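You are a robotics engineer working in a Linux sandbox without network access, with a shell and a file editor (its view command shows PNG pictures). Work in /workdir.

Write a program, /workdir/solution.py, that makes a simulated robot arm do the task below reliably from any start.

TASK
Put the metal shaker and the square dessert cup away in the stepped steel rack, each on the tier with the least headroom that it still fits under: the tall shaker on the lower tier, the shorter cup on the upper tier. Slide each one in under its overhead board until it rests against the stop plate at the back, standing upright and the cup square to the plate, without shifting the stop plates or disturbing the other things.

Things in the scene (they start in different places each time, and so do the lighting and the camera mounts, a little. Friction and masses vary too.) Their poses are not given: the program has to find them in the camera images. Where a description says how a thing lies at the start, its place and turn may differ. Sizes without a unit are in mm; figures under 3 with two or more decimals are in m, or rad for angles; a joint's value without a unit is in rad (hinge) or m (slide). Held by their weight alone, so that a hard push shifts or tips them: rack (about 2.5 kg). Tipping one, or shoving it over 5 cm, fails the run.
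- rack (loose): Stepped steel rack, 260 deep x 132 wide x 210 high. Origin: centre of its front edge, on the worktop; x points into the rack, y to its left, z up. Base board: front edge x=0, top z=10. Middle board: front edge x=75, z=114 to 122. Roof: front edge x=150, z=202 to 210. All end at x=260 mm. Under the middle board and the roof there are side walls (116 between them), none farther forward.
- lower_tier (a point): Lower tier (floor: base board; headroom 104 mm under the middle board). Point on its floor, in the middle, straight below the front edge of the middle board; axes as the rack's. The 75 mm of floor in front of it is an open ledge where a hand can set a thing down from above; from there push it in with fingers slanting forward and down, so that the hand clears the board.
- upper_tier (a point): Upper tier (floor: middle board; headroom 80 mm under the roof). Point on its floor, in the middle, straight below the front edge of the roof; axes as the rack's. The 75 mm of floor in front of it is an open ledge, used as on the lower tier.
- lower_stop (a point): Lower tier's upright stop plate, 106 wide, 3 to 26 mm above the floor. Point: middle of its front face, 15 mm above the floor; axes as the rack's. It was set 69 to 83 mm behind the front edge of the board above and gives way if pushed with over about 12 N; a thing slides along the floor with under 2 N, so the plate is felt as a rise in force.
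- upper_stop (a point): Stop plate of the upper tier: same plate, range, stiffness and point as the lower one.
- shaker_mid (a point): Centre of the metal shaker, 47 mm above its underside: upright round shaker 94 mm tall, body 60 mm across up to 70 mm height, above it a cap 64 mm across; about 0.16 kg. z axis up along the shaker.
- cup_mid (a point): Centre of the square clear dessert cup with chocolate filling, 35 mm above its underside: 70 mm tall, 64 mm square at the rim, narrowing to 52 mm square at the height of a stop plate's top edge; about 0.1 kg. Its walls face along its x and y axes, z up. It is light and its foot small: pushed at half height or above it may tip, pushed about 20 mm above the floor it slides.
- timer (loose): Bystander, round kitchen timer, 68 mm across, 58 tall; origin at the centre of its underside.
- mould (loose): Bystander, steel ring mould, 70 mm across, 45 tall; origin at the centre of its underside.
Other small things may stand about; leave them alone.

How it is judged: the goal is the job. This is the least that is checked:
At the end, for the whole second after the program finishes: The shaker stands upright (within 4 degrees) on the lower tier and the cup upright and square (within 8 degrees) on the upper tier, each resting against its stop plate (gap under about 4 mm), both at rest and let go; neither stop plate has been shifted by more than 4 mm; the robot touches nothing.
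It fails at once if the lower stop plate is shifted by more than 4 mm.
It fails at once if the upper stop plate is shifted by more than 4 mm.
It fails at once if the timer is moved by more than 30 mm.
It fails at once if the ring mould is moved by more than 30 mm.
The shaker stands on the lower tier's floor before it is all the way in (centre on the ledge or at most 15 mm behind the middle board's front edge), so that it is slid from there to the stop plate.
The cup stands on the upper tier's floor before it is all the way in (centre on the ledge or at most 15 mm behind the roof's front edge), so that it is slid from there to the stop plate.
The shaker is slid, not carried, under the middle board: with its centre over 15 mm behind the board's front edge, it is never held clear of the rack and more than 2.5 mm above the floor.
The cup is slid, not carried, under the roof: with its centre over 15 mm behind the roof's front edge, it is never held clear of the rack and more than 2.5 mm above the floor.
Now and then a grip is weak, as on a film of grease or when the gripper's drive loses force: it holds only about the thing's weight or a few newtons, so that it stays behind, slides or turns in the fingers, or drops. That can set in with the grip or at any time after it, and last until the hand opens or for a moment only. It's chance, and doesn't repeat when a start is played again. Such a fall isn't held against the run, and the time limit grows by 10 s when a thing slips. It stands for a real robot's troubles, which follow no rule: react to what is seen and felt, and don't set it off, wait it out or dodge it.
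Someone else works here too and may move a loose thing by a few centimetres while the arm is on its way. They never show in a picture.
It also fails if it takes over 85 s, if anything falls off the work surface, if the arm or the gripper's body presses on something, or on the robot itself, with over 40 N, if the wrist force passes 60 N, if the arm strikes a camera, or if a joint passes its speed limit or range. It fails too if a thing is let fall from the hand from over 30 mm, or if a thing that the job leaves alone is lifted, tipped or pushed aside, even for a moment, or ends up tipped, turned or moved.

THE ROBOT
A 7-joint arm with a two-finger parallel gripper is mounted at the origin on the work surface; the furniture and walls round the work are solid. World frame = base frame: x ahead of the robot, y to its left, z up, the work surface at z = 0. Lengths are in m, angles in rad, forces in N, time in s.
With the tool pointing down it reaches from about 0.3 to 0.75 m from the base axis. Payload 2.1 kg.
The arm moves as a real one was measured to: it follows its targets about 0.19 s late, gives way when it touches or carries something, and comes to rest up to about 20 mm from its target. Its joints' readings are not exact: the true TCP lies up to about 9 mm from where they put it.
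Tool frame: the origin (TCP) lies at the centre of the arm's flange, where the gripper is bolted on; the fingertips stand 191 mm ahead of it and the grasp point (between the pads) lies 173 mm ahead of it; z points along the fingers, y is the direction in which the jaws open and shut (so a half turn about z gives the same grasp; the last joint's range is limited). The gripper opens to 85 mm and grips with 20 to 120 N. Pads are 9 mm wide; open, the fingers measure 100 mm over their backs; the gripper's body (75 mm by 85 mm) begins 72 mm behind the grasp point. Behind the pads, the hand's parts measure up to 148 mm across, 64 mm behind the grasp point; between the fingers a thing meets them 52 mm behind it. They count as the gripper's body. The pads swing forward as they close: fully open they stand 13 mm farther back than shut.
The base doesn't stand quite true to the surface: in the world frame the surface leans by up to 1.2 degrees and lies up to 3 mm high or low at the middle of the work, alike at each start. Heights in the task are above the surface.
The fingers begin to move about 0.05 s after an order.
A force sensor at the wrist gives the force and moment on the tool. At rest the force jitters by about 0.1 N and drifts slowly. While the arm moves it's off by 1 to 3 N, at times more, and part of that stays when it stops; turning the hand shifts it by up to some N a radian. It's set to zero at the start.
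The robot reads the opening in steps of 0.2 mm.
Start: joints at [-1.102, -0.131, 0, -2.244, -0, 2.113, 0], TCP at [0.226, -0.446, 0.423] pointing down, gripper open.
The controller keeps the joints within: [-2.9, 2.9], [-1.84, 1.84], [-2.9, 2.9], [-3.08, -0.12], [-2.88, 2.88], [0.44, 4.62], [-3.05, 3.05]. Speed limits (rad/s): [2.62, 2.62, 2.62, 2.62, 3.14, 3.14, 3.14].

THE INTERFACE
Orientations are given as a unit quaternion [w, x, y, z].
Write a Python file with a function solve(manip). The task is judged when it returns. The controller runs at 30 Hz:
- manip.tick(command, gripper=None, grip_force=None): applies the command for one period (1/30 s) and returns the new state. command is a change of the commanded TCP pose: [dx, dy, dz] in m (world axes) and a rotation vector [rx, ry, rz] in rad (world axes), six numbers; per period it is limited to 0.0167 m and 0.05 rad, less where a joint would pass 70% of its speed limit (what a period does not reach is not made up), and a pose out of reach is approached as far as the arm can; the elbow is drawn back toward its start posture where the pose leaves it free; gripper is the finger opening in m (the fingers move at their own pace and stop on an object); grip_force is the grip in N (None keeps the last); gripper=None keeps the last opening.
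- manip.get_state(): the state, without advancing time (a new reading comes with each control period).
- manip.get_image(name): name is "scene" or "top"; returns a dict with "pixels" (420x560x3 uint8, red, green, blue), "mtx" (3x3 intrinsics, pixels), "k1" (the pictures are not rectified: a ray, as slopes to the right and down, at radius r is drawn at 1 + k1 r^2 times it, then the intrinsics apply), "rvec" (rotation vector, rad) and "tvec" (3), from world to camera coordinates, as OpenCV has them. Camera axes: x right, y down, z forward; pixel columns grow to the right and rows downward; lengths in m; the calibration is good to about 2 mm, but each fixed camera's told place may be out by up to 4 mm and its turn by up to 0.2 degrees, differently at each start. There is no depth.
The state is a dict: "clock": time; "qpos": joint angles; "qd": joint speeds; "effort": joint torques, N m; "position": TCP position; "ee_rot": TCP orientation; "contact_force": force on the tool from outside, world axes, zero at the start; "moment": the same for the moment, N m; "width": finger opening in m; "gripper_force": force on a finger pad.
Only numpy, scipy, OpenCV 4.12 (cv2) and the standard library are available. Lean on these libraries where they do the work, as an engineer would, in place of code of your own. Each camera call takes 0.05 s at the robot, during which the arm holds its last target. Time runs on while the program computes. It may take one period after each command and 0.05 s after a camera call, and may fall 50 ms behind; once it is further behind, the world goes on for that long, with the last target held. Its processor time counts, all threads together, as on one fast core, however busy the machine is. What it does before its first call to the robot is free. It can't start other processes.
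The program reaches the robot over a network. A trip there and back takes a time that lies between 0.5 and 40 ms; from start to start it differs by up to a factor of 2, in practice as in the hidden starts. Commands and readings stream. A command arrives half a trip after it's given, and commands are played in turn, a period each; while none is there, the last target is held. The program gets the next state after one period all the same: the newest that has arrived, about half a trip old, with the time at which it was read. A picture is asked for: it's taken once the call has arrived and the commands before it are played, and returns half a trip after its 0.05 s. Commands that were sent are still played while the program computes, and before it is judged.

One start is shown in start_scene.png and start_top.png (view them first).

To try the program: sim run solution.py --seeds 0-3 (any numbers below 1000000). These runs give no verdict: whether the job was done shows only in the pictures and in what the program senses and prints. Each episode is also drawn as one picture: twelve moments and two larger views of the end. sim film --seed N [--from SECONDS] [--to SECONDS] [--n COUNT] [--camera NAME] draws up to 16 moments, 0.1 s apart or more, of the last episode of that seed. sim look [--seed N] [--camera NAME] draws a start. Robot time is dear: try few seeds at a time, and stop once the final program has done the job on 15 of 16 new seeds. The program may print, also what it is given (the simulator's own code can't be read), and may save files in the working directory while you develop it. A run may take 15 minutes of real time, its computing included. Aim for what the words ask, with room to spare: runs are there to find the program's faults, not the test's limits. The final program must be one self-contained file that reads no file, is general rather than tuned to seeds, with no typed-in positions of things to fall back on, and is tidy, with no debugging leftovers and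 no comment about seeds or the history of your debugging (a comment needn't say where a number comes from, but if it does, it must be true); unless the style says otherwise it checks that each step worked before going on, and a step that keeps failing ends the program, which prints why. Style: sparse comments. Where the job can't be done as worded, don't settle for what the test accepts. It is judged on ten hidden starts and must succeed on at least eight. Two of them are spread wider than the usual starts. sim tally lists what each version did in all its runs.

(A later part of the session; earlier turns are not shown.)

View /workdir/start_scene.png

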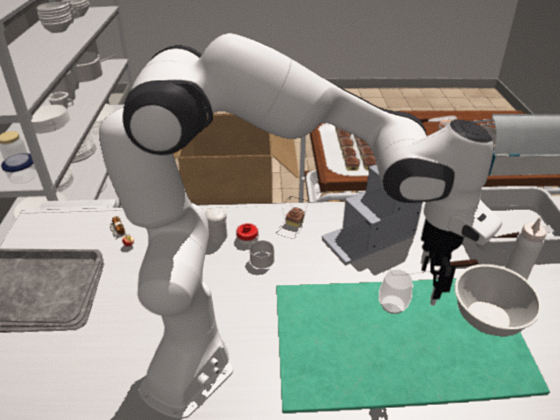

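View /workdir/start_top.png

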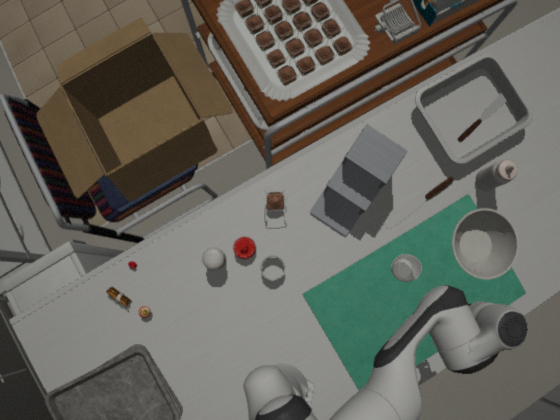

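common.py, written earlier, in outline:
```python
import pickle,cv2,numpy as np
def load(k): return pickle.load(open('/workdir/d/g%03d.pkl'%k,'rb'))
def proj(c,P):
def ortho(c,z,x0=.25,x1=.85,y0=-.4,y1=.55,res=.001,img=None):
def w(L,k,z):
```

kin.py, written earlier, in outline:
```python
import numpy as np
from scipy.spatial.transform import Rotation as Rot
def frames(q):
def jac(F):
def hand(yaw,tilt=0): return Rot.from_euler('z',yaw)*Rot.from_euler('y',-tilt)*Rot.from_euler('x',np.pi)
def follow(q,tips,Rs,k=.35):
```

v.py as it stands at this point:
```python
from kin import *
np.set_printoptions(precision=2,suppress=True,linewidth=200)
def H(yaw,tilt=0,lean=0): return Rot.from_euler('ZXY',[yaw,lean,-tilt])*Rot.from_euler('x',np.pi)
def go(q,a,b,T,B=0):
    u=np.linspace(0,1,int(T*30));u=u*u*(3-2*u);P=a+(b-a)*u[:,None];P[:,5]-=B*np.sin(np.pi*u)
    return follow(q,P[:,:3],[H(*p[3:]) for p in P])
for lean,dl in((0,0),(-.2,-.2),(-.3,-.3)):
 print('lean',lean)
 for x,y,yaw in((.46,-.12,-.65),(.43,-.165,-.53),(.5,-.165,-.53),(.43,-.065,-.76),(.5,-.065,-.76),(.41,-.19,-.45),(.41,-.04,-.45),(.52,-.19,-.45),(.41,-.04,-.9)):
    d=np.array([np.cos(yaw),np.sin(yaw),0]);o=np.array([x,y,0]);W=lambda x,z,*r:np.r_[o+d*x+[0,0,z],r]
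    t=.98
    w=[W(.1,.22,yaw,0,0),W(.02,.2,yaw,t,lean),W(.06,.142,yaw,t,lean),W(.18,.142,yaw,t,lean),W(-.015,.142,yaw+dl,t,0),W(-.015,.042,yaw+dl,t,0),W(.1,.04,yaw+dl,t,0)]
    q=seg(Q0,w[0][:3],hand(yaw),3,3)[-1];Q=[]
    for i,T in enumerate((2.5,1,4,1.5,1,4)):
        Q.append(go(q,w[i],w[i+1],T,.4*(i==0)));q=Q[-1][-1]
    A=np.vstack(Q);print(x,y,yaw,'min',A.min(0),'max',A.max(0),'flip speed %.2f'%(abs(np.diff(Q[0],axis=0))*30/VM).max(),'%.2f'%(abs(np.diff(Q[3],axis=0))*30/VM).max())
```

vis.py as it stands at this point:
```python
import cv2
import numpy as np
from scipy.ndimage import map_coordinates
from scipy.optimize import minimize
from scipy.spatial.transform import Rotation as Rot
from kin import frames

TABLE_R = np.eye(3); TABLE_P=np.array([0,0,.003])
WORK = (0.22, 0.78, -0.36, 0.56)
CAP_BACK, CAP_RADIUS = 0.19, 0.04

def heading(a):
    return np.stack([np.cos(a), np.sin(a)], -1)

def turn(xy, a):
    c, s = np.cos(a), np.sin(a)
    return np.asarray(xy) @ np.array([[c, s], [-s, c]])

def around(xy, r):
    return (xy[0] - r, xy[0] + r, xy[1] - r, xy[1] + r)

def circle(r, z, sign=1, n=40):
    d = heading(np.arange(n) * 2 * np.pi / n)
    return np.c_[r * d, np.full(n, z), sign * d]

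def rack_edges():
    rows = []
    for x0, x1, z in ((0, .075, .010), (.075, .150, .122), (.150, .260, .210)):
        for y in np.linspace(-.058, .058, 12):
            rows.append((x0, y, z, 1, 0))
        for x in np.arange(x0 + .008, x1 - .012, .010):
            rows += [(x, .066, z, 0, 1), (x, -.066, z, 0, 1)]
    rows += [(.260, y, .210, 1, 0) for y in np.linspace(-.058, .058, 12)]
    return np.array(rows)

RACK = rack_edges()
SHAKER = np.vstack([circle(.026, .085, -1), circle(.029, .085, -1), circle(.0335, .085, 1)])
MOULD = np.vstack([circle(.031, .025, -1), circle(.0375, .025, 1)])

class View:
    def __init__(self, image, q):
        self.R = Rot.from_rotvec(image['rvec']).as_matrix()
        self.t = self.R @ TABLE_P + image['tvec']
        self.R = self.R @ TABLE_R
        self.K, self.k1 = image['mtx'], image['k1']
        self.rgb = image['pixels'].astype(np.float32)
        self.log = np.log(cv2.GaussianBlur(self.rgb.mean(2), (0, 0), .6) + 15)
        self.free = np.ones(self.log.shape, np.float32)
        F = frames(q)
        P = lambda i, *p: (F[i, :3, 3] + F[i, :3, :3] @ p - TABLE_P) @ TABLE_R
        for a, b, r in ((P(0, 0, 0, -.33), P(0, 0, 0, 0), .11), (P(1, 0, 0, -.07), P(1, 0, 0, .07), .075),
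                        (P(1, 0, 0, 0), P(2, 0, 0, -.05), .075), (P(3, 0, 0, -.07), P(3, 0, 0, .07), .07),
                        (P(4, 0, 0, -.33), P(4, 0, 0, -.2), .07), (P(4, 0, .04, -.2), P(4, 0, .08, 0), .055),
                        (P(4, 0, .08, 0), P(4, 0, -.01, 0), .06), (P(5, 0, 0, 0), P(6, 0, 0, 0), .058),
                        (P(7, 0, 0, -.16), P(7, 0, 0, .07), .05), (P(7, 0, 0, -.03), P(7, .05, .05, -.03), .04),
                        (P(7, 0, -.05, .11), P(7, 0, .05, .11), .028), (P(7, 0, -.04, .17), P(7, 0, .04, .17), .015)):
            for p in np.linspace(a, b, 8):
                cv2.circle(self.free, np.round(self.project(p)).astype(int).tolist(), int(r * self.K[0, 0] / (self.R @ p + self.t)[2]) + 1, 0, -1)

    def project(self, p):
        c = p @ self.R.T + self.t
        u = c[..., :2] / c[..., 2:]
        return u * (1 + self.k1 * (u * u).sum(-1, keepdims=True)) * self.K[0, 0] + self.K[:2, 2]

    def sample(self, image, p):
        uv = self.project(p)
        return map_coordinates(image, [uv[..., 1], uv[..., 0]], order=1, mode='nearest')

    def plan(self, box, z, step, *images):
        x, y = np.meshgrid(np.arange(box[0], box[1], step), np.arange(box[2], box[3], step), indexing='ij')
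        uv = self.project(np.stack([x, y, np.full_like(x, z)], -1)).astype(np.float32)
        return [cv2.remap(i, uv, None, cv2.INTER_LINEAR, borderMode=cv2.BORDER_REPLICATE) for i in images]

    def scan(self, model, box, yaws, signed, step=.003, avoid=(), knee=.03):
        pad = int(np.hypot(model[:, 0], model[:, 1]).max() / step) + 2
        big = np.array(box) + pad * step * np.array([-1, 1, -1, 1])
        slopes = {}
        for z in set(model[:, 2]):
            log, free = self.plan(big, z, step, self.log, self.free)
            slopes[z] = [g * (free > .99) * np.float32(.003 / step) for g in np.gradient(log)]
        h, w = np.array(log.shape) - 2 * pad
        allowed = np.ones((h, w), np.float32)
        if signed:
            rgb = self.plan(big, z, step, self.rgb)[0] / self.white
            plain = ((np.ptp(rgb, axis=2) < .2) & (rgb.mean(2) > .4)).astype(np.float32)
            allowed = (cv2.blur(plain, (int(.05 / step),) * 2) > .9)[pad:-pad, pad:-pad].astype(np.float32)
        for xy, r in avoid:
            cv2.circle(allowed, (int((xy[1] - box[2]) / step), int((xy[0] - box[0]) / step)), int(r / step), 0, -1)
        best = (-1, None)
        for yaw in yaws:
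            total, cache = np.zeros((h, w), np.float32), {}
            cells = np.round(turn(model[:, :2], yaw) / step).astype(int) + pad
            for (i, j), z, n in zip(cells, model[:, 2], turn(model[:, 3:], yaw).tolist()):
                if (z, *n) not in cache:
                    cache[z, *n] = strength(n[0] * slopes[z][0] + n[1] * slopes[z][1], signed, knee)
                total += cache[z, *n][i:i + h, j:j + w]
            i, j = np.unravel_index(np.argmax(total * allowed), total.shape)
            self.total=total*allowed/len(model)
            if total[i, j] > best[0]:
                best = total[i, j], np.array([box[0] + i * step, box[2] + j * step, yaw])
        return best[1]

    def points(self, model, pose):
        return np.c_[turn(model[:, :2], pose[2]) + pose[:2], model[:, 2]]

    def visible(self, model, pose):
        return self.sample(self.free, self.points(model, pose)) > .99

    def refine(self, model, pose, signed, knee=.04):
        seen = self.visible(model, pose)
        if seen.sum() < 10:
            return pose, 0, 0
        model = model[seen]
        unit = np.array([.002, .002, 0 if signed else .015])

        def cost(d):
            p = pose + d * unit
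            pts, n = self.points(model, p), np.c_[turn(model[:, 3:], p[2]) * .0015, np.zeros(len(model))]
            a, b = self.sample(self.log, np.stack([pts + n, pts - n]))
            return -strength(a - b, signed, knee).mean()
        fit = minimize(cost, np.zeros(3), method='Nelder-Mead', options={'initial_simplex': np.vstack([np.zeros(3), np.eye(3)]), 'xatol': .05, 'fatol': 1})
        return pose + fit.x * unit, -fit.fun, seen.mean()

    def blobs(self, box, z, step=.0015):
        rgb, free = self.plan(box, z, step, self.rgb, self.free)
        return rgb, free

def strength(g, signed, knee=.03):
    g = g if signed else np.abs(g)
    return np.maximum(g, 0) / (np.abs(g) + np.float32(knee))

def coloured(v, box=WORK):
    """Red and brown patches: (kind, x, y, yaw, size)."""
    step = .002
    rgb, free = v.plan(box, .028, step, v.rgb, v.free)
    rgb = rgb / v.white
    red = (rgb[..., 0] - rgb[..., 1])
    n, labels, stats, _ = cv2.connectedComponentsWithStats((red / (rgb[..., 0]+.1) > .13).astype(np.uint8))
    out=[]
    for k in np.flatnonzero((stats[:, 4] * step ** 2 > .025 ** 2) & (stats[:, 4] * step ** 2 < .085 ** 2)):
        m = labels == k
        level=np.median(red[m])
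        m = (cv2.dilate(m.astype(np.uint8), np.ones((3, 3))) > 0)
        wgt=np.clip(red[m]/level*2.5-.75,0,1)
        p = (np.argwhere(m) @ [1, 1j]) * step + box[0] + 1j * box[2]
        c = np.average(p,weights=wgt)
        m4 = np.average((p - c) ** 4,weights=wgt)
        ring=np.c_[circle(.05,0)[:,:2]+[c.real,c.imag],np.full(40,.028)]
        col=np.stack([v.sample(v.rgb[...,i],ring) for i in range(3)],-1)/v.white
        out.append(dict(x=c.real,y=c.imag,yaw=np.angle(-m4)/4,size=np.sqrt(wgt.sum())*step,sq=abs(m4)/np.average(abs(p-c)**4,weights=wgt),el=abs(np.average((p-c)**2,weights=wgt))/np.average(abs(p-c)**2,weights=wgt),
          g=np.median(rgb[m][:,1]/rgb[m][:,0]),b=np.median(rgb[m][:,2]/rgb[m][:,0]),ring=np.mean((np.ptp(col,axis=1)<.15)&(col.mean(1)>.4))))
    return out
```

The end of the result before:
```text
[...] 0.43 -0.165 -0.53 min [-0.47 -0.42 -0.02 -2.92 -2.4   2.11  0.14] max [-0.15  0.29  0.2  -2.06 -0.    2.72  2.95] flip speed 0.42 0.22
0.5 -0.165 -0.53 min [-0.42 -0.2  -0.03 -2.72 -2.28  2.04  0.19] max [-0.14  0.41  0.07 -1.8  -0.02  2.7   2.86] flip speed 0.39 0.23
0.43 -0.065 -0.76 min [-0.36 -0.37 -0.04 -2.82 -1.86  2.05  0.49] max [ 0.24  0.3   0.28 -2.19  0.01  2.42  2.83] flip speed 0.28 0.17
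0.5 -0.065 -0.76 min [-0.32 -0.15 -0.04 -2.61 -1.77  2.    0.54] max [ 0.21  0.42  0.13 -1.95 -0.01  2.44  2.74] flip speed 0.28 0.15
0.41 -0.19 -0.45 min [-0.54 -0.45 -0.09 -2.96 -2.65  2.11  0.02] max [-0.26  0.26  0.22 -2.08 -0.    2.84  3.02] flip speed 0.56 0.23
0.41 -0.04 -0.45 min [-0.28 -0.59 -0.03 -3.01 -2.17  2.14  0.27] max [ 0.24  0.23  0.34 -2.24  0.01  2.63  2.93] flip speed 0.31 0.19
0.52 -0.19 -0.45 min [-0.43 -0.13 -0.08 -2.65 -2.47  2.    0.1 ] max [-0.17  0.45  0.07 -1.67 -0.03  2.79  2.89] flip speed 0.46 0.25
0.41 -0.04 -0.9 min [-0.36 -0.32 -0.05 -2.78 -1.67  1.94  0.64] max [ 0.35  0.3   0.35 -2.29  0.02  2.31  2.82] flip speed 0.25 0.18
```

```bash
cd /workdir; cat > v.py <<'E'
from common import *
from kin import *
np.set_printoptions(precision=2,suppress=True,linewidth=200)
log,ims=pickle.load(open('e1.pkl','rb'));log=log[:600]
Q=np.array([s['qpos'] for s in log]);V=np.array([s['qd'] for s in log]);A=np.gradient(V,axis=0)*30
for lag in(0,1,2,3,4):
  E=[]
  for i,s in enumerate(log):
    c=log[max(i-lag,0)];J=jac(frames(s['qpos']));R=Rot.from_quat(s['ee_rot'],scalar_first=True);C=Rot.from_quat(c['cq'],scalar_first=True)
    E.append(np.linalg.pinv(J)@np.r_[c['cp']-s['position'],(C*R.inv()).as_rotvec()])
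  E=np.array(E);E[:,0]+=E[:,2];W=V.copy();W[:,0]+=V[:,2];print('lag',lag)
  for j in(0,1,3,4,5,6):
    m=(abs(W[:,j])>.015)&(abs(W[:,j])<.5);X=np.c_[W[m,j],np.sign(W[m,j]),A[m,j]+(j==0)*A[m,2],np.ones(m.sum())];b=np.linalg.lstsq(X,E[m,j],rcond=None)[0]
    print(' j',j+1,'tau %.3f fric %.4f acc %.4f bias %.4f'%tuple(b),'res %.4f'%np.std(X@b-E[m,j]),m.sum())
E
python3 v.py
```

```text
lag 0
 j 1 tau 0.208 fric 0.0053 acc 0.0228 bias 0.0011 res 0.0093 164
 j 2 tau 0.221 fric 0.0224 acc 0.0292 bias -0.0147 res 0.0163 217
 j 4 tau 0.286 fric 0.0150 acc 0.0289 bias -0.0081 res 0.0193 168
 j 5 tau 0.174 fric 0.0178 acc 0.0117 bias -0.0051 res 0.0099 150
 j 6 tau 0.191 fric 0.0227 acc 0.0157 bias -0.0026 res 0.0189 229
 j 7 tau 0.162 fric 0.0275 acc 0.0185 bias 0.0017 res 0.0143 137
lag 1
 j 1 tau 0.183 fric 0.0035 acc 0.0173 bias 0.0010 res 0.0075 164
 j 2 tau 0.203 fric 0.0199 acc 0.0235 bias -0.0132 res 0.0140 217
 j 4 tau 0.260 fric 0.0135 acc 0.0226 bias -0.0053 res 0.0173 168
 j 5 tau 0.147 fric 0.0176 acc 0.0076 bias -0.0050 res 0.0079 150
 j 6 tau 0.170 fric 0.0212 acc 0.0118 bias -0.0036 res 0.0157 229
 j 7 tau 0.140 fric 0.0263 acc 0.0134 bias 0.0012 res 0.0118 137
lag 2
 j 1 tau 0.156 fric 0.0022 acc 0.0124 bias 0.0009 res 0.0061 164
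 j 2 tau 0.182 fric 0.0178 acc 0.0180 bias -0.0118 res 0.0122 217
 j 4 tau 0.234 fric 0.0121 acc 0.0167 bias -0.0028 res 0.0156 168
 j 5 tau 0.119 fric 0.0174 acc 0.0040 bias -0.0049 res 0.0064 150
 j 6 tau 0.146 fric 0.0200 acc 0.0082 bias -0.0044 res 0.0130 229
 j 7 tau 0.117 fric 0.0254 acc 0.0089 bias 0.0008 res 0.0101 137
lag 3
 j 1 tau 0.127 fric 0.0012 acc 0.0084 bias 0.0008 res 0.0053 164
 j 2 tau 0.159 fric 0.0160 acc 0.0129 bias -0.0107 res 0.0109 217
 j 4 tau 0.205 fric 0.0109 acc 0.0113 bias -0.0007 res 0.0144 168
 j 5 tau 0.090 fric 0.0172 acc 0.0011 bias -0.0049 res 0.0054 150
 j 6 tau 0.120 fric 0.0190 acc 0.0050 bias -0.0050 res 0.0110 229
 j 7 tau 0.093 fric 0.0247 acc 0.0051 bias 0.0005 res 0.0089 137
lag 4
 j 1 tau 0.096 fric 0.0007 acc 0.0052 bias 0.0008 res 0.0048 164
 j 2 tau 0.133 fric 0.0146 acc 0.0083 bias -0.0097 res 0.0101 217
 j 4 tau 0.176 fric 0.0098 acc 0.0064 bias 0.0009 res 0.0135 168
 j 5 tau 0.059 fric 0.0171 acc -0.0011 bias -0.0049 res 0.0049 150
 j 6 tau 0.092 fric 0.0183 acc 0.0022 bias -0.0054 res 0.0097 229
 j 7 tau 0.067 fric 0.0241 acc 0.0022 bias 0.0004 res 0.0081 137
```

```bash
cd /workdir; cat > solution.py <<'E'
"""Put the shaker and the dessert cup away in the stepped rack.

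Both are set on their ledges with the hand upright, then slid in with the hand slanted.
Positions are in the worktop frame. A hand pose is [x, y, z, yaw, tilt, lean, spin] of the
point between the shut fingertips.
"""
from collections import deque, namedtuple

import cv2
import numpy as np
from scipy.ndimage import map_coordinates
from scipy.optimize import minimize
from scipy.spatial.transform import Rotation as Rot

DT = 1 / 30
TIP = 0.191
OPEN = 0.085
GRIP_FORCE = 40
LINKS = ((0, .333, 0), (0, 0, -1), (0, .316, 1), (.0825, 0, 1), (-.0825, .384, -1), (0, 0, 1), (.088, 0, 1))
JOINT_SPEED = 0.5 * np.array([2.62] * 4 + [3.14] * 3)

# How the worktop lies in the base frame, measured by touch.
TABLE_R = Rot.from_rotvec([0.018, -0.011, 0]).as_matrix()
TABLE_P = np.array([0, 0, -0.0025])
REACH = (0.2, 0.76, -0.36, 0.56)
HOVER = 0.125

# grip_z: hand height over the thing's underside; floor, edge: its tier; spot: where it is set down;
# half: its half width at the stop plate; gap: finger opening for the push.
Thing = namedtuple('Thing', 'name radius height grip_z floor edge spot half gap')
SHAKER = Thing('shaker', .032, .094, .025, .010, .075, .030, .030, .030)
CUP = Thing('cup', .045, .070, .017, .122, .150, .104, .026, .018)
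TIERS = ((0, .010), (.075, .122), (.150, .210))
STOP_RANGE = (.069, .083)


class Abort(Exception):
    """The job can't go on."""


class Retry(Exception):
    """A step went wrong and may be tried again."""


def heading(a):
    return np.stack([np.cos(a), np.sin(a)], -1)


def turn(xy, a):
    c, s = np.cos(a), np.sin(a)
    return np.asarray(xy) @ np.array([[c, s], [-s, c]])


def wrap(a, period):
    return (a + period / 2) % period - period / 2


def around(xy, r):
    return xy[0] - r, xy[0] + r, xy[1] - r, xy[1] + r


def pose(xy, z, yaw, tilt=0, lean=0, spin=0):
    return np.array([xy[0], xy[1], z, yaw, tilt, lean, spin], float)


def raised(p, z):
    return np.r_[p[:2], z, p[3:]]


def attitude(p):
    return (Rot.from_euler('ZXY', p[..., [3, 5, 4]] * [1, 1, -1])
            * Rot.from_euler('XZ', np.stack([np.full_like(p[..., 6], np.pi), p[..., 6]], -1)))


# Kinematics

def frames(q):
    """Frames of the seven links and the flange."""
    T = np.eye(4)
    T[:3, :3], T[:3, 3] = TABLE_R.T, -TABLE_P @ TABLE_R
    out = []
    for (a, d, twist), c, s in zip(LINKS, np.cos(q), np.sin(q)):
        ca, sa = 1 - abs(twist), twist
        T = T @ np.array([[c, -s, 0, a], [s * ca, c * ca, -sa, -sa * d], [s * sa, c * sa, ca, ca * d], [0, 0, 0, 1]])
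        out.append(T)
    flange = T.copy()
    flange[:3, 3] += .107 * T[:3, 2]
    return np.array(out + [flange])


def joints_along(q, poses):
    """The joint angles that least motion gives along a list of nearby poses."""
    out = []
    for p, R in zip(poses, attitude(poses).as_matrix()):
        F = frames(q)
        tip, axes = F[7, :3, 3] + TIP * F[7, :3, 2], F[:7, :3, 2]
        J = np.hstack([np.cross(axes, tip - F[:7, :3, 3]), axes]).T
        error = np.r_[p[:3] - tip, cv2.Rodrigues(R @ F[7, :3, :3].T)[0].ravel()]
        q = q + J.T @ np.linalg.solve(J @ J.T + 1e-4 * np.eye(6), error)
        out.append(q)
    return np.array(out)


# Rounded rods that cover the arm: link, both ends in its frame, radius.
RODS = ((0, (0, 0, -.33), (0, 0, 0), .11), (1, (0, 0, -.07), (0, 0, .07), .075),
        (2, (0, 0, -.31), (0, 0, -.05), .075), (3, (0, 0, -.07), (0, 0, .07), .07),
        (4, (0, 0, -.33), (0, 0, -.2), .07), (4, (0, .04, -.2), (0, .08, 0), .055),
        (4, (0, .08, 0), (0, -.01, 0), .06), (5, (0, 0, 0), (.088, 0, 0), .058),
        (7, (0, 0, -.16), (0, 0, .07), .05), (7, (0, 0, -.03), (.045, .045, -.03), .04),
        (7, (0, -.05, .11), (0, .05, .11), .028), (7, (0, -.04, .17), (0, .04, .17), .015))
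BALL_LINK = np.repeat([r[0] for r in RODS], 7)
BALL_AT = np.vstack([np.linspace(r[1], r[2], 7) for r in RODS])
BALL_RADIUS = np.repeat([r[3] for r in RODS], 7)


def arm_balls(q):
    F = frames(q)[BALL_LINK]
    return np.einsum('nij,nj->ni', F[:, :3, :3], BALL_AT) + F[:, :3, 3]


def hand_points(p, width):
    """Points on the outside of the hand at pose p."""
    w, back = width / 2, .013 * (width / OPEN) ** 2.5
    slices = ((back, .0045, w + .008), (back + .02, .0045, w + .008), (back + .04, .02, w + .015),
              (back + .052, .014, w + .03), (.082, .014, .074), (.09, .038, .043), (.14, .038, .043), (.19, .045, .045))
    points = [(i * x, j * y, -s) for s, x, y in slices for i in (-1, 0, 1) for j in (-1, -.5, 0, .5, 1)]
    points += [(.08, .035, -.195), (.035, .08, -.195)]
    return attitude(p).apply(points) + p[:3]


class Arm:
    """Follows hand poses, trimming out the arm's sag and friction from its readings."""

    def __init__(self, manip):
        self.manip = manip
        self.forces = deque(maxlen=4)
        self.read(manip.get_state())
        self.sent = self.tip - self.R.apply([0, 0, TIP]), self.R
        x = self.R.apply([1, 0, 0])
        self.shift, self.twist = np.zeros(3), np.zeros(3)
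        self.opening = OPEN
        self.restart(pose(self.tip, self.tip[2], np.arctan2(x[1], x[0])))

    def read(self, state):
        self.q, self.width, self.clock = state['qpos'], state['width'], state['clock']
        self.R = Rot.from_matrix(TABLE_R.T) * Rot.from_quat(state['ee_rot'], scalar_first=True)
        self.tip = (state['position'] - TABLE_P) @ TABLE_R + self.R.apply([0, 0, TIP])
        self.force = state['contact_force'] @ TABLE_R
        self.forces.append(self.force)

    def restart(self, p):
        self.target = p
        self.past = deque([p] * 10, maxlen=10)

    def tick(self, p, loose=None):
        """One period towards p. No trimming is done along the direction `loose`."""
        past = np.array(self.past)
        due = past[:-1].mean(0)
        speed = np.linalg.norm((p - past[0]) * [1, 1, 1, .2, .2, .2, .2]) / (10 * DT)
        gain = DT / (1 + (speed / .1) ** 2)
        error = due[:3] - self.tip
        if loose is not None:
            error -= loose * (loose @ error)
        self.shift = np.clip(self.shift + 2.8 * gain * error, -.03, .03)
        error = (attitude(due) * self.R.inv()).as_rotvec()
        self.twist = np.clip(self.twist + 1.5 * gain * (error - np.clip(error, -.01, .01)), -.15, .15)
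        self.past.append(p)
        self.target = p

        R = Rot.from_rotvec(self.twist) * attitude(p)
        step = p[:3] + self.shift - R.apply([0, 0, TIP]) - self.sent[0]
        spin = (R * self.sent[1].inv()).as_rotvec()
        step /= max(1, np.linalg.norm(step) / .0165)
        spin /= max(1, np.linalg.norm(spin) / .049)
        self.sent = self.sent[0] + step, Rot.from_rotvec(spin) * self.sent[1]
        self.read(self.manip.tick(np.r_[TABLE_R @ step, TABLE_R @ spin], self.opening, GRIP_FORCE))

    def wait(self, seconds):
        for _ in range(round(seconds / DT)):
            self.tick(self.target)

    def settle(self, tolerance=.002, patience=1.2):
        good = 0
        for _ in range(round(patience / DT)):
            self.tick(self.target)
            good = good + 1 if np.linalg.norm(self.tip - self.target[:3]) < tolerance else 0
            if good >= 4:
                break

    def steady_force(self):
        return np.mean(self.forces, 0)

    def timed(self, waypoints, speed, blend):
        """One pose per period through the waypoints, slowed where a joint would be too fast."""
        path = [self.target]
        for w in waypoints:
            n = int(np.max(np.abs(w - path[-1]) / ([.025] * 3 + [.1] * 4))) + 1
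            path += list(np.linspace(path[-1], w, n + 1)[1:])
        path = np.array(path)
        R = attitude(path)
        spans = np.max([np.linalg.norm(np.diff(path[:, :3], axis=0), axis=1) / speed,
                        np.linalg.norm(np.diff(path[:, :3] - R.apply([0, 0, TIP]), axis=0), axis=1) / .42,
                        (R[1:] * R[:-1].inv()).magnitude() / 1.3,
                        np.max(np.abs(np.diff(joints_along(self.q, path), axis=0)) / JOINT_SPEED, axis=1)], axis=0)
        times = np.r_[0, np.cumsum(spans + 1e-6)]
        n = max(1, round(blend / DT))
        at = np.arange(2 - n, times[-1] / DT + n) * DT
        return np.stack([np.convolve(np.interp(at, times, c), np.ones(n) / n, 'valid') for c in path.T], 1)

    def move(self, *waypoints, speed=.35, blend=.4, limit=15, along=None, check=None):
        """Returns True if stopped by a force over `limit` (against `along`, if that is given)."""
        zero = self.steady_force()
        path = self.timed(waypoints, speed, blend)
        for i, p in enumerate(path):
            self.tick(p, along)
            felt = self.force - zero
            if np.linalg.norm(felt) > (limit if along is None else limit + 5) or \
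                    (along is not None and -felt @ along > limit):
                self.restart(np.r_[self.tip, path[max(0, i - 6), 3:]])
                return True
            if check:
                check()
        return False

    def go(self, *waypoints, **options):
        """A move on which nothing should be touched."""
        if self.move(*waypoints, **options):
            raise Retry('the hand ran into something')


# Vision

def circle(r, z, sign, n=40):
    d = heading(np.arange(n) * 2 * np.pi / n)
    return np.c_[r * d, np.full(n, z), sign * d]


def rack_outline():
    across = np.linspace(-.058, .058, 12)
    rows = [(.260, y, .210, 1, 0) for y in across]
    for (x0, z), x1 in zip(TIERS, (.075, .150, .260)):
        rows += [(x0, y, z, 1, 0) for y in across]
        rows += [(x, y, z, 0, 1) for x in np.arange(x0 + .008, x1 - .012, .01) for y in (-.066, .066)]
    return np.array(rows)


# Outlines: rows of x, y, z and the edge's normal. On round things the normal points to the brighter side.
RACK_OUTLINE = rack_outline()
SHAKER_OUTLINE = np.vstack([circle(.026, .085, -1), circle(.029, .085, -1), circle(.0335, .085, 1)])
MOULD_OUTLINE = np.vstack([circle(.031, .025, -1), circle(.0375, .025, 1)])
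FILLING_Z = .028
WRIST_CAP = np.array([.0855, .075, -.001]), np.array([.0308, .0335])


def edge_strength(slope, signed, knee):
    return (np.maximum(slope, 0) if signed else np.abs(slope)) / (np.abs(slope) + np.float32(knee))


class View:
    """A picture from the top camera, with the arm masked out."""

    def __init__(self, image, q):
        R = Rot.from_rotvec(image['rvec']).as_matrix()
        self.R, self.t = R @ TABLE_R, R @ TABLE_P + image['tvec']
        self.eye = -self.t @ self.R
        self.K, self.k1, self.q = image['mtx'], image['k1'], q
        rgb = image['pixels'].astype(np.float32)
        self.log = np.log(cv2.GaussianBlur(rgb.mean(2), (0, 0), .6) + 15)
        self.free = np.ones_like(self.log)
        balls = arm_balls(q)
        for uv, r in zip(self.project(balls), BALL_RADIUS * self.K[0, 0] / (balls @ self.R[2] + self.t[2])):
            cv2.circle(self.free, np.round(uv).astype(int).tolist(), int(r), 0, -1)
        colours = self.plan(REACH, 0, .01, rgb)[0].reshape(-1, 3)
        low, high = np.percentile(colours.sum(1), [70, 92])
        self.rgb = rgb / np.median(colours[(colours.sum(1) >= low) & (colours.sum(1) <= high)], 0)
        self.grey = ((np.ptp(self.rgb, axis=2) < .22) & (self.rgb.mean(2) > .3)).astype(np.float32)

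    def project(self, p):
        c = p @ self.R.T + self.t
        u = c[..., :2] / c[..., 2:]
        return u * (1 + self.k1 * (u * u).sum(-1, keepdims=True)) * self.K[0, 0] + self.K[:2, 2]

    def sample(self, image, p):
        uv = self.project(p)
        return map_coordinates(image, [uv[..., 1], uv[..., 0]], order=1, mode='nearest')

    def plan(self, box, z, step, *images):
        """The images laid out on a grid at height z; rows run along x."""
        x, y = np.meshgrid(np.arange(box[0], box[1], step), np.arange(box[2], box[3], step), indexing='ij')
        uv = self.project(np.stack([x, y, np.full_like(x, z)], -1)).astype(np.float32)
        return [cv2.remap(i, uv, None, cv2.INTER_LINEAR, borderMode=cv2.BORDER_REPLICATE) for i in images]

    def slide(self, xy, z_from, z_to):
        """Where the sight line through a point passes another height."""
        return self.eye[:2] + (xy - self.eye[:2]) * (self.eye[2] - z_to) / (self.eye[2] - z_from)

    def sight_margin(self, q, point):
        """How far the arm at q stays from the sight line to a point, at that point's distance."""
        ray, balls = point - self.eye, arm_balls(q) - self.eye
        share = balls @ ray / (ray @ ray)
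        return np.min((np.linalg.norm(balls - share[:, None] * ray, axis=1) - BALL_RADIUS) / share)

    def scan(self, outline, box, yaws, signed=False, avoid=(), step=.003):
        """The best place (x, y, yaw) for an outline, on a grid."""
        pad = int(np.hypot(outline[:, 0], outline[:, 1]).max() / step) + 2
        slopes = {}
        for z in set(outline[:, 2]):
            log, free = self.plan(np.add(box, pad * step * np.array([-1, 1, -1, 1])), z, step, self.log, self.free)
            slopes[z] = [g * (free > .99) for g in np.gradient(log)]
        h, w = np.array(log.shape) - 2 * pad
        allowed = np.ones((h, w), np.float32)
        for xy, r in avoid:
            cv2.circle(allowed, (int((xy[1] - box[2]) / step), int((xy[0] - box[0]) / step)), int(r / step), 0, -1)
        best, place = -1, None
        for yaw in yaws:
            total, maps = np.zeros((h, w), np.float32), {}
            cells = np.round(turn(outline[:, :2], yaw) / step).astype(int) + pad
            for (i, j), z, (nx, ny) in zip(cells, outline[:, 2], turn(outline[:, 3:], yaw).tolist()):
                if (z, nx, ny) not in maps:
                    maps[z, nx, ny] = edge_strength(nx * slopes[z][0] + ny * slopes[z][1], signed, .03)
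                total += maps[z, nx, ny][i:i + h, j:j + w]
            i, j = np.unravel_index(np.argmax(total * allowed), total.shape)
            if total[i, j] > best:
                best, place = total[i, j], np.array([box[0] + i * step, box[2] + j * step, yaw])
        return place

    def refine(self, outline, place, signed=False):
        """Returns the polished place, the edge score and the share of the outline that is in view."""
        def points(p):
            return np.c_[turn(outline[:, :2], p[2]) + p[:2], outline[:, 2]]

        def cost(d):
            p = place + d * unit
            n = np.c_[turn(outline[:, 3:], p[2]) * .0015, np.zeros(len(outline))]
            bright, dark = self.sample(self.log, points(p) + np.stack([n, -n]))
            return -edge_strength(bright - dark, signed, .04)[seen].mean()

        seen = self.sample(self.free, points(place)) > .99
        if seen.sum() < 10:
            return place, 0, 0
        unit = np.array([.002, .002, 0 if signed else .015])
        fit = minimize(cost, np.zeros(3), method='Nelder-Mead',
                       options={'initial_simplex': np.vstack([np.zeros(3), np.eye(3)]), 'xatol': .08, 'fatol': 1})
        return place + fit.x * unit, -fit.fun, seen.mean()

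    def shaker(self, box, base=0, avoid=()):
        """Place and score of the best dome: dimming towards its rim all round, speckled, slightly warm."""
        step, pad = .002, 22
        log, rgb, grey, free = self.plan(np.add(box, pad * step * np.array([-1, 1, -1, 1])), base + .085, step,
                                         self.log, self.rgb, self.grey, self.free)
        h, w = (int(n) - 2 * pad for n in log.shape)

        def ring(r):
            return np.array([cv2.getRectSubPix(log, (w, h), (pad + (w - 1) / 2 + y, pad + (h - 1) / 2 + x))
                             for x, y in heading(np.arange(24) * np.pi / 12) * r / step])

        inner, rim, outer = ring(.017), ring(.029), ring(.036)
        score = np.exp(np.log(np.clip(inner - rim, 0, .12) + .01).mean(0)) - .01
        score *= .7 + .6 * np.clip((outer - rim) / .06, 0, 1).mean(0)
        score *= ((cv2.blur(grey, (41, 41)) > .75) & (cv2.blur(free, (31, 31)) > .9))[pad:-pad, pad:-pad]
        for xy, r in avoid:
            cv2.circle(score, (int((xy[1] - box[2]) / step), int((xy[0] - box[0]) / step)), int(r / step), 0, -1)
        r = np.hypot(*np.mgrid[-16:17, -16:17]) * step
        found = []
        for _ in range(3):
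            i, j = np.unravel_index(score.argmax(), score.shape)
            patch = rgb[pad + i - 16:pad + i + 17, pad + j - 16:pad + j + 17]
            warmth = np.median((patch[..., 0] - patch[..., 2])[(r > .018) & (r < .028)])
            speckle = np.std(patch.mean(2)[r < .013])
            found.append((score[i, j] * np.interp(warmth, [.005, .025], [.7, 1]) * np.interp(speckle, [.005, .012], [.6, 1]),
                          box[0] + i * step, box[2] + j * step))
            cv2.circle(score, (int(j), int(i)), 20, 0, -1)
        best, x, y = max(found)
        return self.refine(SHAKER_OUTLINE + [0, 0, base, 0, 0], np.array([x, y, 0]), True)[0], best

    def patches(self):
        """Red and brown things that stand by themselves: (kind, place at the filling's height)."""
        step = .002
        rgb, = self.plan(REACH, FILLING_Z, step, self.rgb)
        red = rgb[..., 0] - rgb[..., 1]
        _, labels, stats, _ = cv2.connectedComponentsWithStats((red > .13 * (rgb[..., 0] + .1)).astype(np.uint8))
        found = []
        for k in np.flatnonzero((stats[:, 4] > 40) & (stats[:, 4] < 1800)):
            core = labels == k
            mask = cv2.dilate(core.astype(np.uint8), np.ones((3, 3))) > 0
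            weight = np.clip(red[mask] / np.percentile(red[core], 40) * 2.5 - .75, 0, 1)
            z = np.argwhere(mask) @ [step, step * 1j] + complex(REACH[0], REACH[2])
            centre = np.average(z, weights=weight)
            m2, m4 = (np.sum(weight * (z - centre) ** n) / np.sum(weight * abs(z - centre) ** n) for n in (2, 4))
            size = np.sqrt(weight.sum()) * step
            place = np.array([centre.real, centre.imag, np.angle(-m4) / 4])
            if self.sample(self.grey, circle(.045, FILLING_Z, 1)[:, :3] + [*place[:2], 0]).mean() < .65:
                continue
            brown = np.median(rgb[core][:, 1] / rgb[core][:, 0]) > .56
            if brown and .041 < size < .057 and abs(m2) < .12 and abs(m4) > .15:
                found.append(('cup', place))
            else:
                found.append(('timer' if not brown and size > .045 else 'other', place))
        return found

    def arm_offset(self):
        """How far the dark cap on the upright wrist is seen from where the joint readings put it."""
        F = frames(self.q)[5]
        d = heading(np.arange(40) * np.pi / 20)
        centre, axes = F[:3, :3] @ WRIST_CAP[0] + F[:3, 3], F[:3, [0, 2]].T
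        rim, normal = centre + (d * WRIST_CAP[1]) @ axes, .0015 * d @ axes

        def cost(xy):
            bright, dark = self.sample(self.log, rim + [*xy, 0] + np.stack([normal, -normal]))
            return -edge_strength(bright - dark, True, .2).mean()

        start = min((np.array([x, y]) * .002 for x in range(-6, 7) for y in range(-6, 7)), key=cost)
        fit = minimize(cost, start, method='Nelder-Mead',
                       options={'initial_simplex': start + [[0, 0], [.001, 0], [0, .001]], 'xatol': 1e-4, 'fatol': 1})
        return fit.x, -fit.fun


# The job

class Job:
    def __init__(self, manip):
        self.manip = manip
        self.arm = Arm(manip)
        self.rack = None
        self.place = {}
        self.base = {SHAKER: 0, CUP: 0}
        self.bystanders = {}
        self.offset = np.zeros(2)
        self.released = {}

    def say(self, text):
        print(f'{self.arm.clock:5.1f} s: {text}')

    def from_rack(self, x, y=0):
        return self.rack[:2] + turn([x, y], self.rack[2])

    def to_rack(self, xy):
        return turn(xy - self.rack[:2], -self.rack[2])

    def snap(self):
        self.view = View(self.manip.get_image('top'), self.arm.q)
        return self.view

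    def survey(self):
        view = self.snap()
        coarse = view.scan(RACK_OUTLINE, (.3, .7, -.35, .15), np.arange(-1.4, .3, .035))
        self.rack, score, _ = view.refine(RACK_OUTLINE, coarse)
        if score < .35:
            raise Retry('the rack is not to be seen')
        self.track_patches()
        if not self.track_shaker() or CUP not in self.place:
            raise Retry('the shaker or the cup is not to be seen')
        taken = self.rack_cover() + [(p, .07) for p in self.place.values()] + [(b[0], .07) for b in self.bystanders.values()]
        mould, score, _ = view.refine(MOULD_OUTLINE, view.scan(MOULD_OUTLINE, REACH, [0], True, taken), True)
        if score > .4:
            self.bystanders['mould'] = mould[:2], .035, .045
        self.say(f'rack {self.rack.round(3)}, shaker {self.place[SHAKER][:2].round(3)}, cup {self.place[CUP].round(3)}')

    def rack_cover(self):
        return [(self.from_rack(x), .08) for x in (.05, .1, .15, .21)]

    def track_rack(self):
        view = self.view
        old, old_score, _ = view.refine(RACK_OUTLINE, self.rack)
        coarse = view.scan(RACK_OUTLINE, around(self.rack, .06), self.rack[2] + np.arange(-8, 9) * .03)
        new, score, seen = view.refine(RACK_OUTLINE, coarse)
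        if score < 1.15 * old_score:
            new, score = old, old_score
        if seen > .25 and score > .45 and np.linalg.norm((new - self.rack) * [1, 1, .15]) > (.002 if seen > .8 else .006):
            self.say(f'the rack is now at {new.round(3)}')
            self.rack = new

    def support(self, xy, z):
        """The height of what carries a thing whose point at height z is seen at xy."""
        for x0, top in TIERS[::-1]:
            x, y = self.to_rack(self.view.slide(xy, z, z + top))
            if x0 < x < .26 and abs(y) < .066:
                return top
        return 0

    def track_patches(self):
        found = False
        for i, (kind, place) in enumerate(self.view.patches()):
            if kind == 'cup':
                self.base[CUP] = self.support(place[:2], FILLING_Z)
                self.place[CUP] = np.r_[self.view.slide(place[:2], FILLING_Z, FILLING_Z + self.base[CUP]), place[2]]
                found = True
            elif kind == 'timer':
                self.bystanders['timer'] = place[:2], .034, .058
            elif self.view.sample(self.view.free, circle(.05, FILLING_Z, 1)[:, :3] + [*place[:2], 0]).min() > .99:
                self.bystanders[tuple(place[:2].round(1))] = place[:2], .025, .04
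        return found

    def track_shaker(self):
        boxes = [around(self.place[SHAKER], .07)] if SHAKER in self.place else []
        for box in boxes + [REACH]:
            place, score = self.view.shaker(box)
            if score > .06:
                self.base[SHAKER] = self.support(place[:2], .085)
                self.place[SHAKER] = np.r_[self.view.slide(place[:2], .085, .085 + self.base[SHAKER]), 0]
                return True
        return False

    def clearance(self, p, width, ignore=None):
        """Least distance from the hand at pose p to the rack and the things."""
        points = hand_points(p, width)
        x, y = self.to_rack(points[:, :2]).T
        solids = [(np.maximum(np.maximum(x0 - x, x - .26), abs(y) - .066), top) for x0, top in TIERS]
        rounds = list(self.bystanders.values())
        rounds += [(at[:2], t.radius, self.base[t] + t.height) for t, at in self.place.items() if t != ignore]
        solids += [(np.linalg.norm(points[:, :2] - xy, axis=1) - r, top) for xy, r, top in rounds]
        return min(np.maximum(beside, points[:, 2] - top).min() for beside, top in solids)

    def travel(self, goal):
        """Take the empty, upright hand to a pose, no higher than is needed."""
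        start = self.arm.target
        low = max(start[2], goal[2], HOVER)
        for z in (low, max(low, .17), max(low, .25)):
            if all(self.clearance(raised(p, z), OPEN) > .03 for p in np.linspace(start, goal, 10)):
                break
        self.arm.go(raised(start, z), raised(goal, z), goal)

    def grasp_pose(self, thing):
        place, yaw = self.place[thing], self.rack[2]
        if thing is CUP:
            yaws = yaw + wrap(place[2] - yaw, np.pi / 2) + np.pi / 2 * np.arange(-1, 3)
        else:
            yaws = yaw + np.radians(np.arange(-90, 181, 15))
        options = [pose(place, self.base[thing] + thing.grip_z, a) for a in yaws
                   if abs(np.arctan2(place[1], place[0]) - a) < 2.6]
        return max(options, key=lambda p: min(self.clearance(p, OPEN, thing), .028) - .004 * abs(p[3] - yaw))

    def look_at(self, thing):
        """Bring the hand as near as it can be without hiding the thing, and find everything afresh."""
        grasp = self.grasp_pose(thing)
        above = raised(grasp, HOVER + self.base[thing])
        q = joints_along(self.arm.q, np.linspace(self.arm.target, above, 12))[-1]
        q = joints_along(q, np.array([above]))[-1] * [1, 1, 0, 1, 1, 1, 1] + [q[2], 0, 0, 0, 0, 0, 0]
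        point = np.r_[grasp[:2], self.base[thing] + .05]
        options = []
        for r in (.09, .13, .17, .22):
            for d in heading(np.arange(12) * np.pi / 6):
                p = above + np.r_[r * d, np.zeros(5)]
                if .33 < np.hypot(p[0], p[1]) < .68 and self.view.sight_margin(joints_along(q, np.array([p, p]))[-1], point) > .055:
                    if self.clearance(p, OPEN) < .03:
                        p = raised(p, .25)
                    options.append((2 * np.linalg.norm(p[:3] - above[:3]) + np.linalg.norm(p[:3] - self.arm.tip), p))
        if not options:
            raise Abort(f'the {thing.name} is out of reach')
        self.travel(min(options, key=lambda o: o[0])[1])
        self.arm.wait(.3)
        self.snap()
        self.track_rack()
        seen = self.track_patches()
        if not (seen if thing is CUP else self.track_shaker()):
            raise Retry(f'the {thing.name} is not to be seen standing')
        self.say(f'{thing.name} seen at {self.place[thing].round(4)}')

    def measure_offset(self):
        offset, score = self.snap().arm_offset()
        if score > .3 and np.linalg.norm(offset) < .016:
            self.offset = offset
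        self.say(f'offset {offset.round(4)} {score:.2f}')

    def aimed(self, p):
        """The pose to command so that the hand arrives at a pose seen by the camera."""
        return p - np.r_[self.offset, np.zeros(5)]

    def pick(self, thing):
        arm = self.arm
        grasp = self.grasp_pose(thing)
        above = raised(grasp, self.base[thing] + thing.height + .012)
        self.travel(self.aimed(above))
        arm.wait(.35)
        self.measure_offset()
        arm.go(self.aimed(above), blend=.1)
        arm.settle(.003, .8)
        if arm.move(self.aimed(grasp), speed=.06, blend=.2, limit=4, along=np.array([0, 0, -1.])) \
                and arm.tip[2] > grasp[2] + .008:
            raise Retry(f'the fingers met something over the {thing.name}')
        arm.settle(.002, .8)
        for arm.opening in np.arange(OPEN, .05, -.003):
            arm.wait(DT)
        arm.opening = 0
        arm.wait(.3)
        self.say(f'grip {arm.width:.4f} err {(arm.tip - arm.target[:3]).round(4)} clear {self.clearance(grasp, OPEN, thing):.3f}')
        if not .054 < arm.width < .068:
            raise Retry(f'the fingers closed to {arm.width * 1000:.0f} mm, which is not the {thing.name}')

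    def carry(self, thing):
        arm = self.arm

        def held():
            if arm.width < .045:
                self.place[thing] = np.r_[arm.tip[:2], self.place[thing][2]]
                raise Retry(f'the {thing.name} slipped from the fingers')

        start, yaw = arm.target, self.rack[2]
        low = max(.095, self.base[thing] + .03) + thing.grip_z
        high = max(low, thing.floor + .035 + thing.grip_z)
        x, y = self.to_rack(start[:2])
        lane = thing.spot - .012
        route = [raised(start, low if abs(y) > .16 or x < -.08 else high)]
        if x > lane and abs(y) > .066:
            route.append(pose(self.from_rack(lane, y), high, start[3]))
        elif thing is CUP:
            end = np.array([lane, 0])
            gate = end + (np.array([x, y]) - end) * min(1, .16 / np.hypot(x - lane, y))
            route.append(pose(self.from_rack(*gate), high, (start[3] + yaw) / 2))
        route += [self.aimed(pose(self.from_rack(x), high, yaw)) for x in (lane, thing.spot)]
        arm.go(route[0], speed=.2, blend=.3, check=held)
        arm.go(*route[1:], speed=.22, check=held)
        arm.wait(.35)
        self.measure_offset()
        self.track_rack()

        rest = self.aimed(pose(self.from_rack(thing.spot), thing.floor + thing.grip_z, self.rack[2]))
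        arm.go(raised(rest, high), blend=.15, speed=.1, check=held)
        arm.settle(.003, .6)
        down = np.array([0, 0, -1.])
        landed = arm.move(raised(rest, rest[2] + .02), speed=.07, blend=.2, limit=5, along=down, check=held) or \
            arm.move(raised(rest, rest[2] - .016), speed=.02, blend=DT, limit=3, along=down, check=held)
        self.say(f'landed {landed} dz {arm.tip[2] - rest[2]:.4f} err {(arm.tip - rest[:3]).round(4)} w {arm.width:.4f}')
        self.released[thing] = self.to_rack(arm.tip[:2])
        self.place[thing] = np.r_[arm.tip[:2] + self.offset, self.rack[2]]
        self.base[thing] = thing.floor
        self.let_go()
        arm.go(raised(arm.target, thing.floor + thing.height + .02), speed=.15, blend=.3)

    def let_go(self):
        self.arm.restart(np.r_[self.arm.tip, self.arm.target[3:]])
        self.arm.opening = OPEN
        self.arm.wait(.2 + (OPEN - self.arm.width) / .15)

    def fetch(self, thing):
        self.look_at(thing)
        self.pick(thing)
        self.carry(thing)

    def back_off(self):
        self.let_go()
        self.arm.move(raised(self.arm.target, max(self.arm.tip[2] + .04, HOVER)), speed=.12, limit=30)

    def slant(self, thing):
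        """Yaw, tilt, lean and spin for a push. The hand swings aside to keep the wrist off its limits."""
        aside = np.clip(.6 + self.rack[2] - np.arctan2(self.rack[1], self.rack[0]), .05, .3)
        if thing is CUP:
            return self.rack[2], np.radians(58), -.8 * aside, -np.pi
        return self.rack[2] - .8 * aside, np.radians(51), 0, -np.pi

    def tip_hand(self):
        """Swing the hand from upright to slanted, round the side of the wrist's straight position."""
        start = self.arm.target
        self.arm.go(raised(start, max(start[2], .225)), speed=.2, blend=.2)
        self.arm.opening = CUP.gap
        u = np.linspace(0, 1, 9)[1:, None]
        route = self.arm.target * (1 - u) + pose(self.from_rack(.02), .19, *self.slant(CUP)) * u
        route[:, 5] -= .4 * np.sin(np.pi * u[:, 0])
        route[:, 2] += .02 * np.sin(np.pi * u[:, 0])
        self.arm.go(*route)

    def push(self, thing):
        arm = self.arm
        angles = self.slant(thing)
        facing = heading(angles[0] - self.rack[2])
        x, y = self.released[thing]
        shift = turn(self.offset, -self.rack[2])[0]

        def behind(depth, slack, height):
            return pose(self.from_rack(*([depth, y] - (.0285 + slack) * facing)), thing.floor + height, *angles)

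        first, last = (thing.edge + s - thing.half - shift for s in STOP_RANGE)
        arm.opening = thing.gap
        height = .019
        if thing is SHAKER:
            height = next((h for h in (.033, .038) if self.clearance(behind(x, .012, h), thing.gap, thing) > .008), .042)
            arm.go(behind(x, .028, .13), behind(x, .024, .065), behind(x, .012, height), speed=.2, blend=.3)
        else:
            arm.go(behind(x, .03, .04), behind(x, .016, height), speed=.15, blend=.3)
        arm.settle(.002, 1)
        inward = np.r_[heading(self.rack[2]), 0]
        zero = arm.steady_force()
        stopped = arm.move(behind(x + .015, 0, height), behind(first - .012, 0, .019), speed=.045, blend=.2, limit=5, along=inward)
        if not stopped:
            arm.forces.extend([zero] * 4)
            stopped = arm.move(behind(last + .014, 0, .019), speed=.011, blend=DT, limit=4.5, along=inward)
        depth = self.to_rack(arm.tip[:2])[0] + .0285 * facing[0]
        self.say(f'{thing.name} stopped {stopped} plate at {depth + shift + thing.half - thing.edge:.4f} f {(arm.force - zero).round(1)}')
        arm.move(behind(depth - .012, 0, .02), speed=.08, blend=DT, limit=30)
        arm.go(behind(thing.edge - .01, 0, .028), behind(thing.edge - .045, .01, .06), speed=.15, blend=.3)
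        if not stopped or depth < first - .01:
            raise Retry(f'the {thing.name} did not come to its stop plate')

    def attempt(self, step, *arguments, recover=None):
        for _ in range(4):
            try:
                return step(*arguments)
            except Retry as trouble:
                reason = str(trouble)
                self.say(reason)
                if recover:
                    recover()
        raise Abort(reason)

    def run(self):
        self.attempt(self.survey)
        for thing in (SHAKER, CUP):
            self.attempt(self.fetch, thing, recover=self.back_off)
        self.tip_hand()
        self.arm.wait(.3)
        self.snap()
        self.track_rack()
        self.track_patches()
        self.say(f'cup {self.to_rack(self.place[CUP][:2]).round(4)} {wrap(self.place[CUP][2] - self.rack[2], np.pi / 2):.3f} released {self.released[CUP].round(4)}')
        for thing in (CUP, SHAKER):
            self.attempt(self.push, thing)
        self.arm.go(raised(self.arm.target, .14))
        self.arm.wait(.3)
        self.say('both things are in the rack')


def solve(manip):
    job = Job(manip)
    try:
        job.run()
    except (Abort, Retry) as reason:
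        job.say(f'giving up: {reason}')
E
cat > wrap.txt <<'E'


_solve = solve
def solve(manip):
    import pickle, os, traceback
    log, ims, cur = [], [], {}
    _init = Job.__init__
    def init(self, m):
        _init(self, m); cur['job'] = self
    Job.__init__ = init
    class P:
        def get_state(s): return manip.get_state()
        def tick(s, c, g=None, f=None):
            st = manip.tick(c, g, f); a = cur['job'].arm
            log.append(dict(st, ref=a.target, due=np.array(a.past)[:-2].mean(0), shift=a.shift, twist=a.twist, g=g)); return st
        def get_image(s, n):
            im = manip.get_image(n); ims.append((n, im, manip.get_state())); return im
    try:
        _solve(P())
        if 'extra' in globals(): extra(cur['job'])
    except Exception:
        traceback.print_exc(); print(traceback.format_exc())
    finally:
        Job.__init__ = _init
        P().get_image('top'); P().get_image('scene')
        k = len(os.listdir('/workdir/runs'))
        while os.path.exists('/workdir/runs/r%03d.pkl' % k): k += 1
        pickle.dump((log, ims), open('/workdir/runs/r%03d.pkl' % k, 'wb')); print('log', k)
E
mkdir -p runs; cat > dev.sh <<'E'
cat solution.py wrap.txt > dev.py; sim run dev.py --seeds $1
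E
cat > tv.py <<'E'
from common import *
import solution as S, time, io, contextlib
from scipy.spatial.transform import Rotation as Rot
cv2.setNumThreads(1)
G=load(0)
class M:
    def get_state(s): return G['state']
    def get_image(s,n): return s.im
tiles=[]
for k,(im,q) in enumerate(stills()):
    m=M();m.im=im;j=S.Job(m);t=time.time()
    try:
        with contextlib.redirect_stdout(io.StringIO()): j.survey()
    except Exception as e: print(k,'FAIL',repr(e))
    v=j.view;dt=time.time()-t
    print(k,'%.2f'%dt,j.rack.round(3),'r %.2f'%v.refine(S.RACK_OUTLINE,j.rack)[1],'sh %.3f'%v.shaker(S.REACH)[1],'2nd %.3f'%v.shaker(S.REACH,0,[(j.place[S.SHAKER],.03)])[1],'cap %.2f'%v.arm_offset()[1],[k for k in j.bystanders if isinstance(k,str)],list(j.base.values()),j.to_rack(j.bystanders['timer'][0]).round(2) if 'timer' in j.bystanders else '',[ '%.3f'%j.clearance(j.grasp_pose(t),.085,t) for t in j.place])
    a=cv2.resize(im['pixels'],None,fx=2,fy=2,interpolation=cv2.INTER_CUBIC)
    def dots(P,c):
        for u in v.project(P): cv2.circle(a,(u*2+.5).round().astype(int).tolist(),1,c,-1)
    dots(np.c_[S.turn(S.RACK_OUTLINE[::2,:2],j.rack[2])+j.rack[:2],S.RACK_OUTLINE[::2,2]],(0,255,0))
    dots(S.circle(.034,.085,1,16)[:,:3]+[*j.place[S.SHAKER][:2],0],(0,0,255))
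    if S.CUP in j.place: dots(np.c_[S.turn(np.array([[1,1],[1,-1],[-1,1],[-1,-1]])*.024,j.place[S.CUP][2])+j.place[S.CUP][:2],[.028]*4],(0,255,255))
    for xy,r,h in j.bystanders.values(): dots(S.circle(r,.025,1,12)[:,:3]+[*xy,0],(255,0,255))
    a=cv2.resize(a[220:620,260:900],None,fx=.6,fy=.6,interpolation=cv2.INTER_AREA);cv2.putText(a,str(k),(0,14),0,.6,(255,255,0),2);tiles.append(a)
tiles+=[a*0]*4
for n,o in(('a',0),('b',40)): cv2.imwrite('pics/%s.png'%n,np.vstack([np.hstack(tiles[o+i:o+i+5]) for i in range(0,40,5)])[:,:,::-1])
E
OMP_NUM_THREADS=1 python3 tv.py
```

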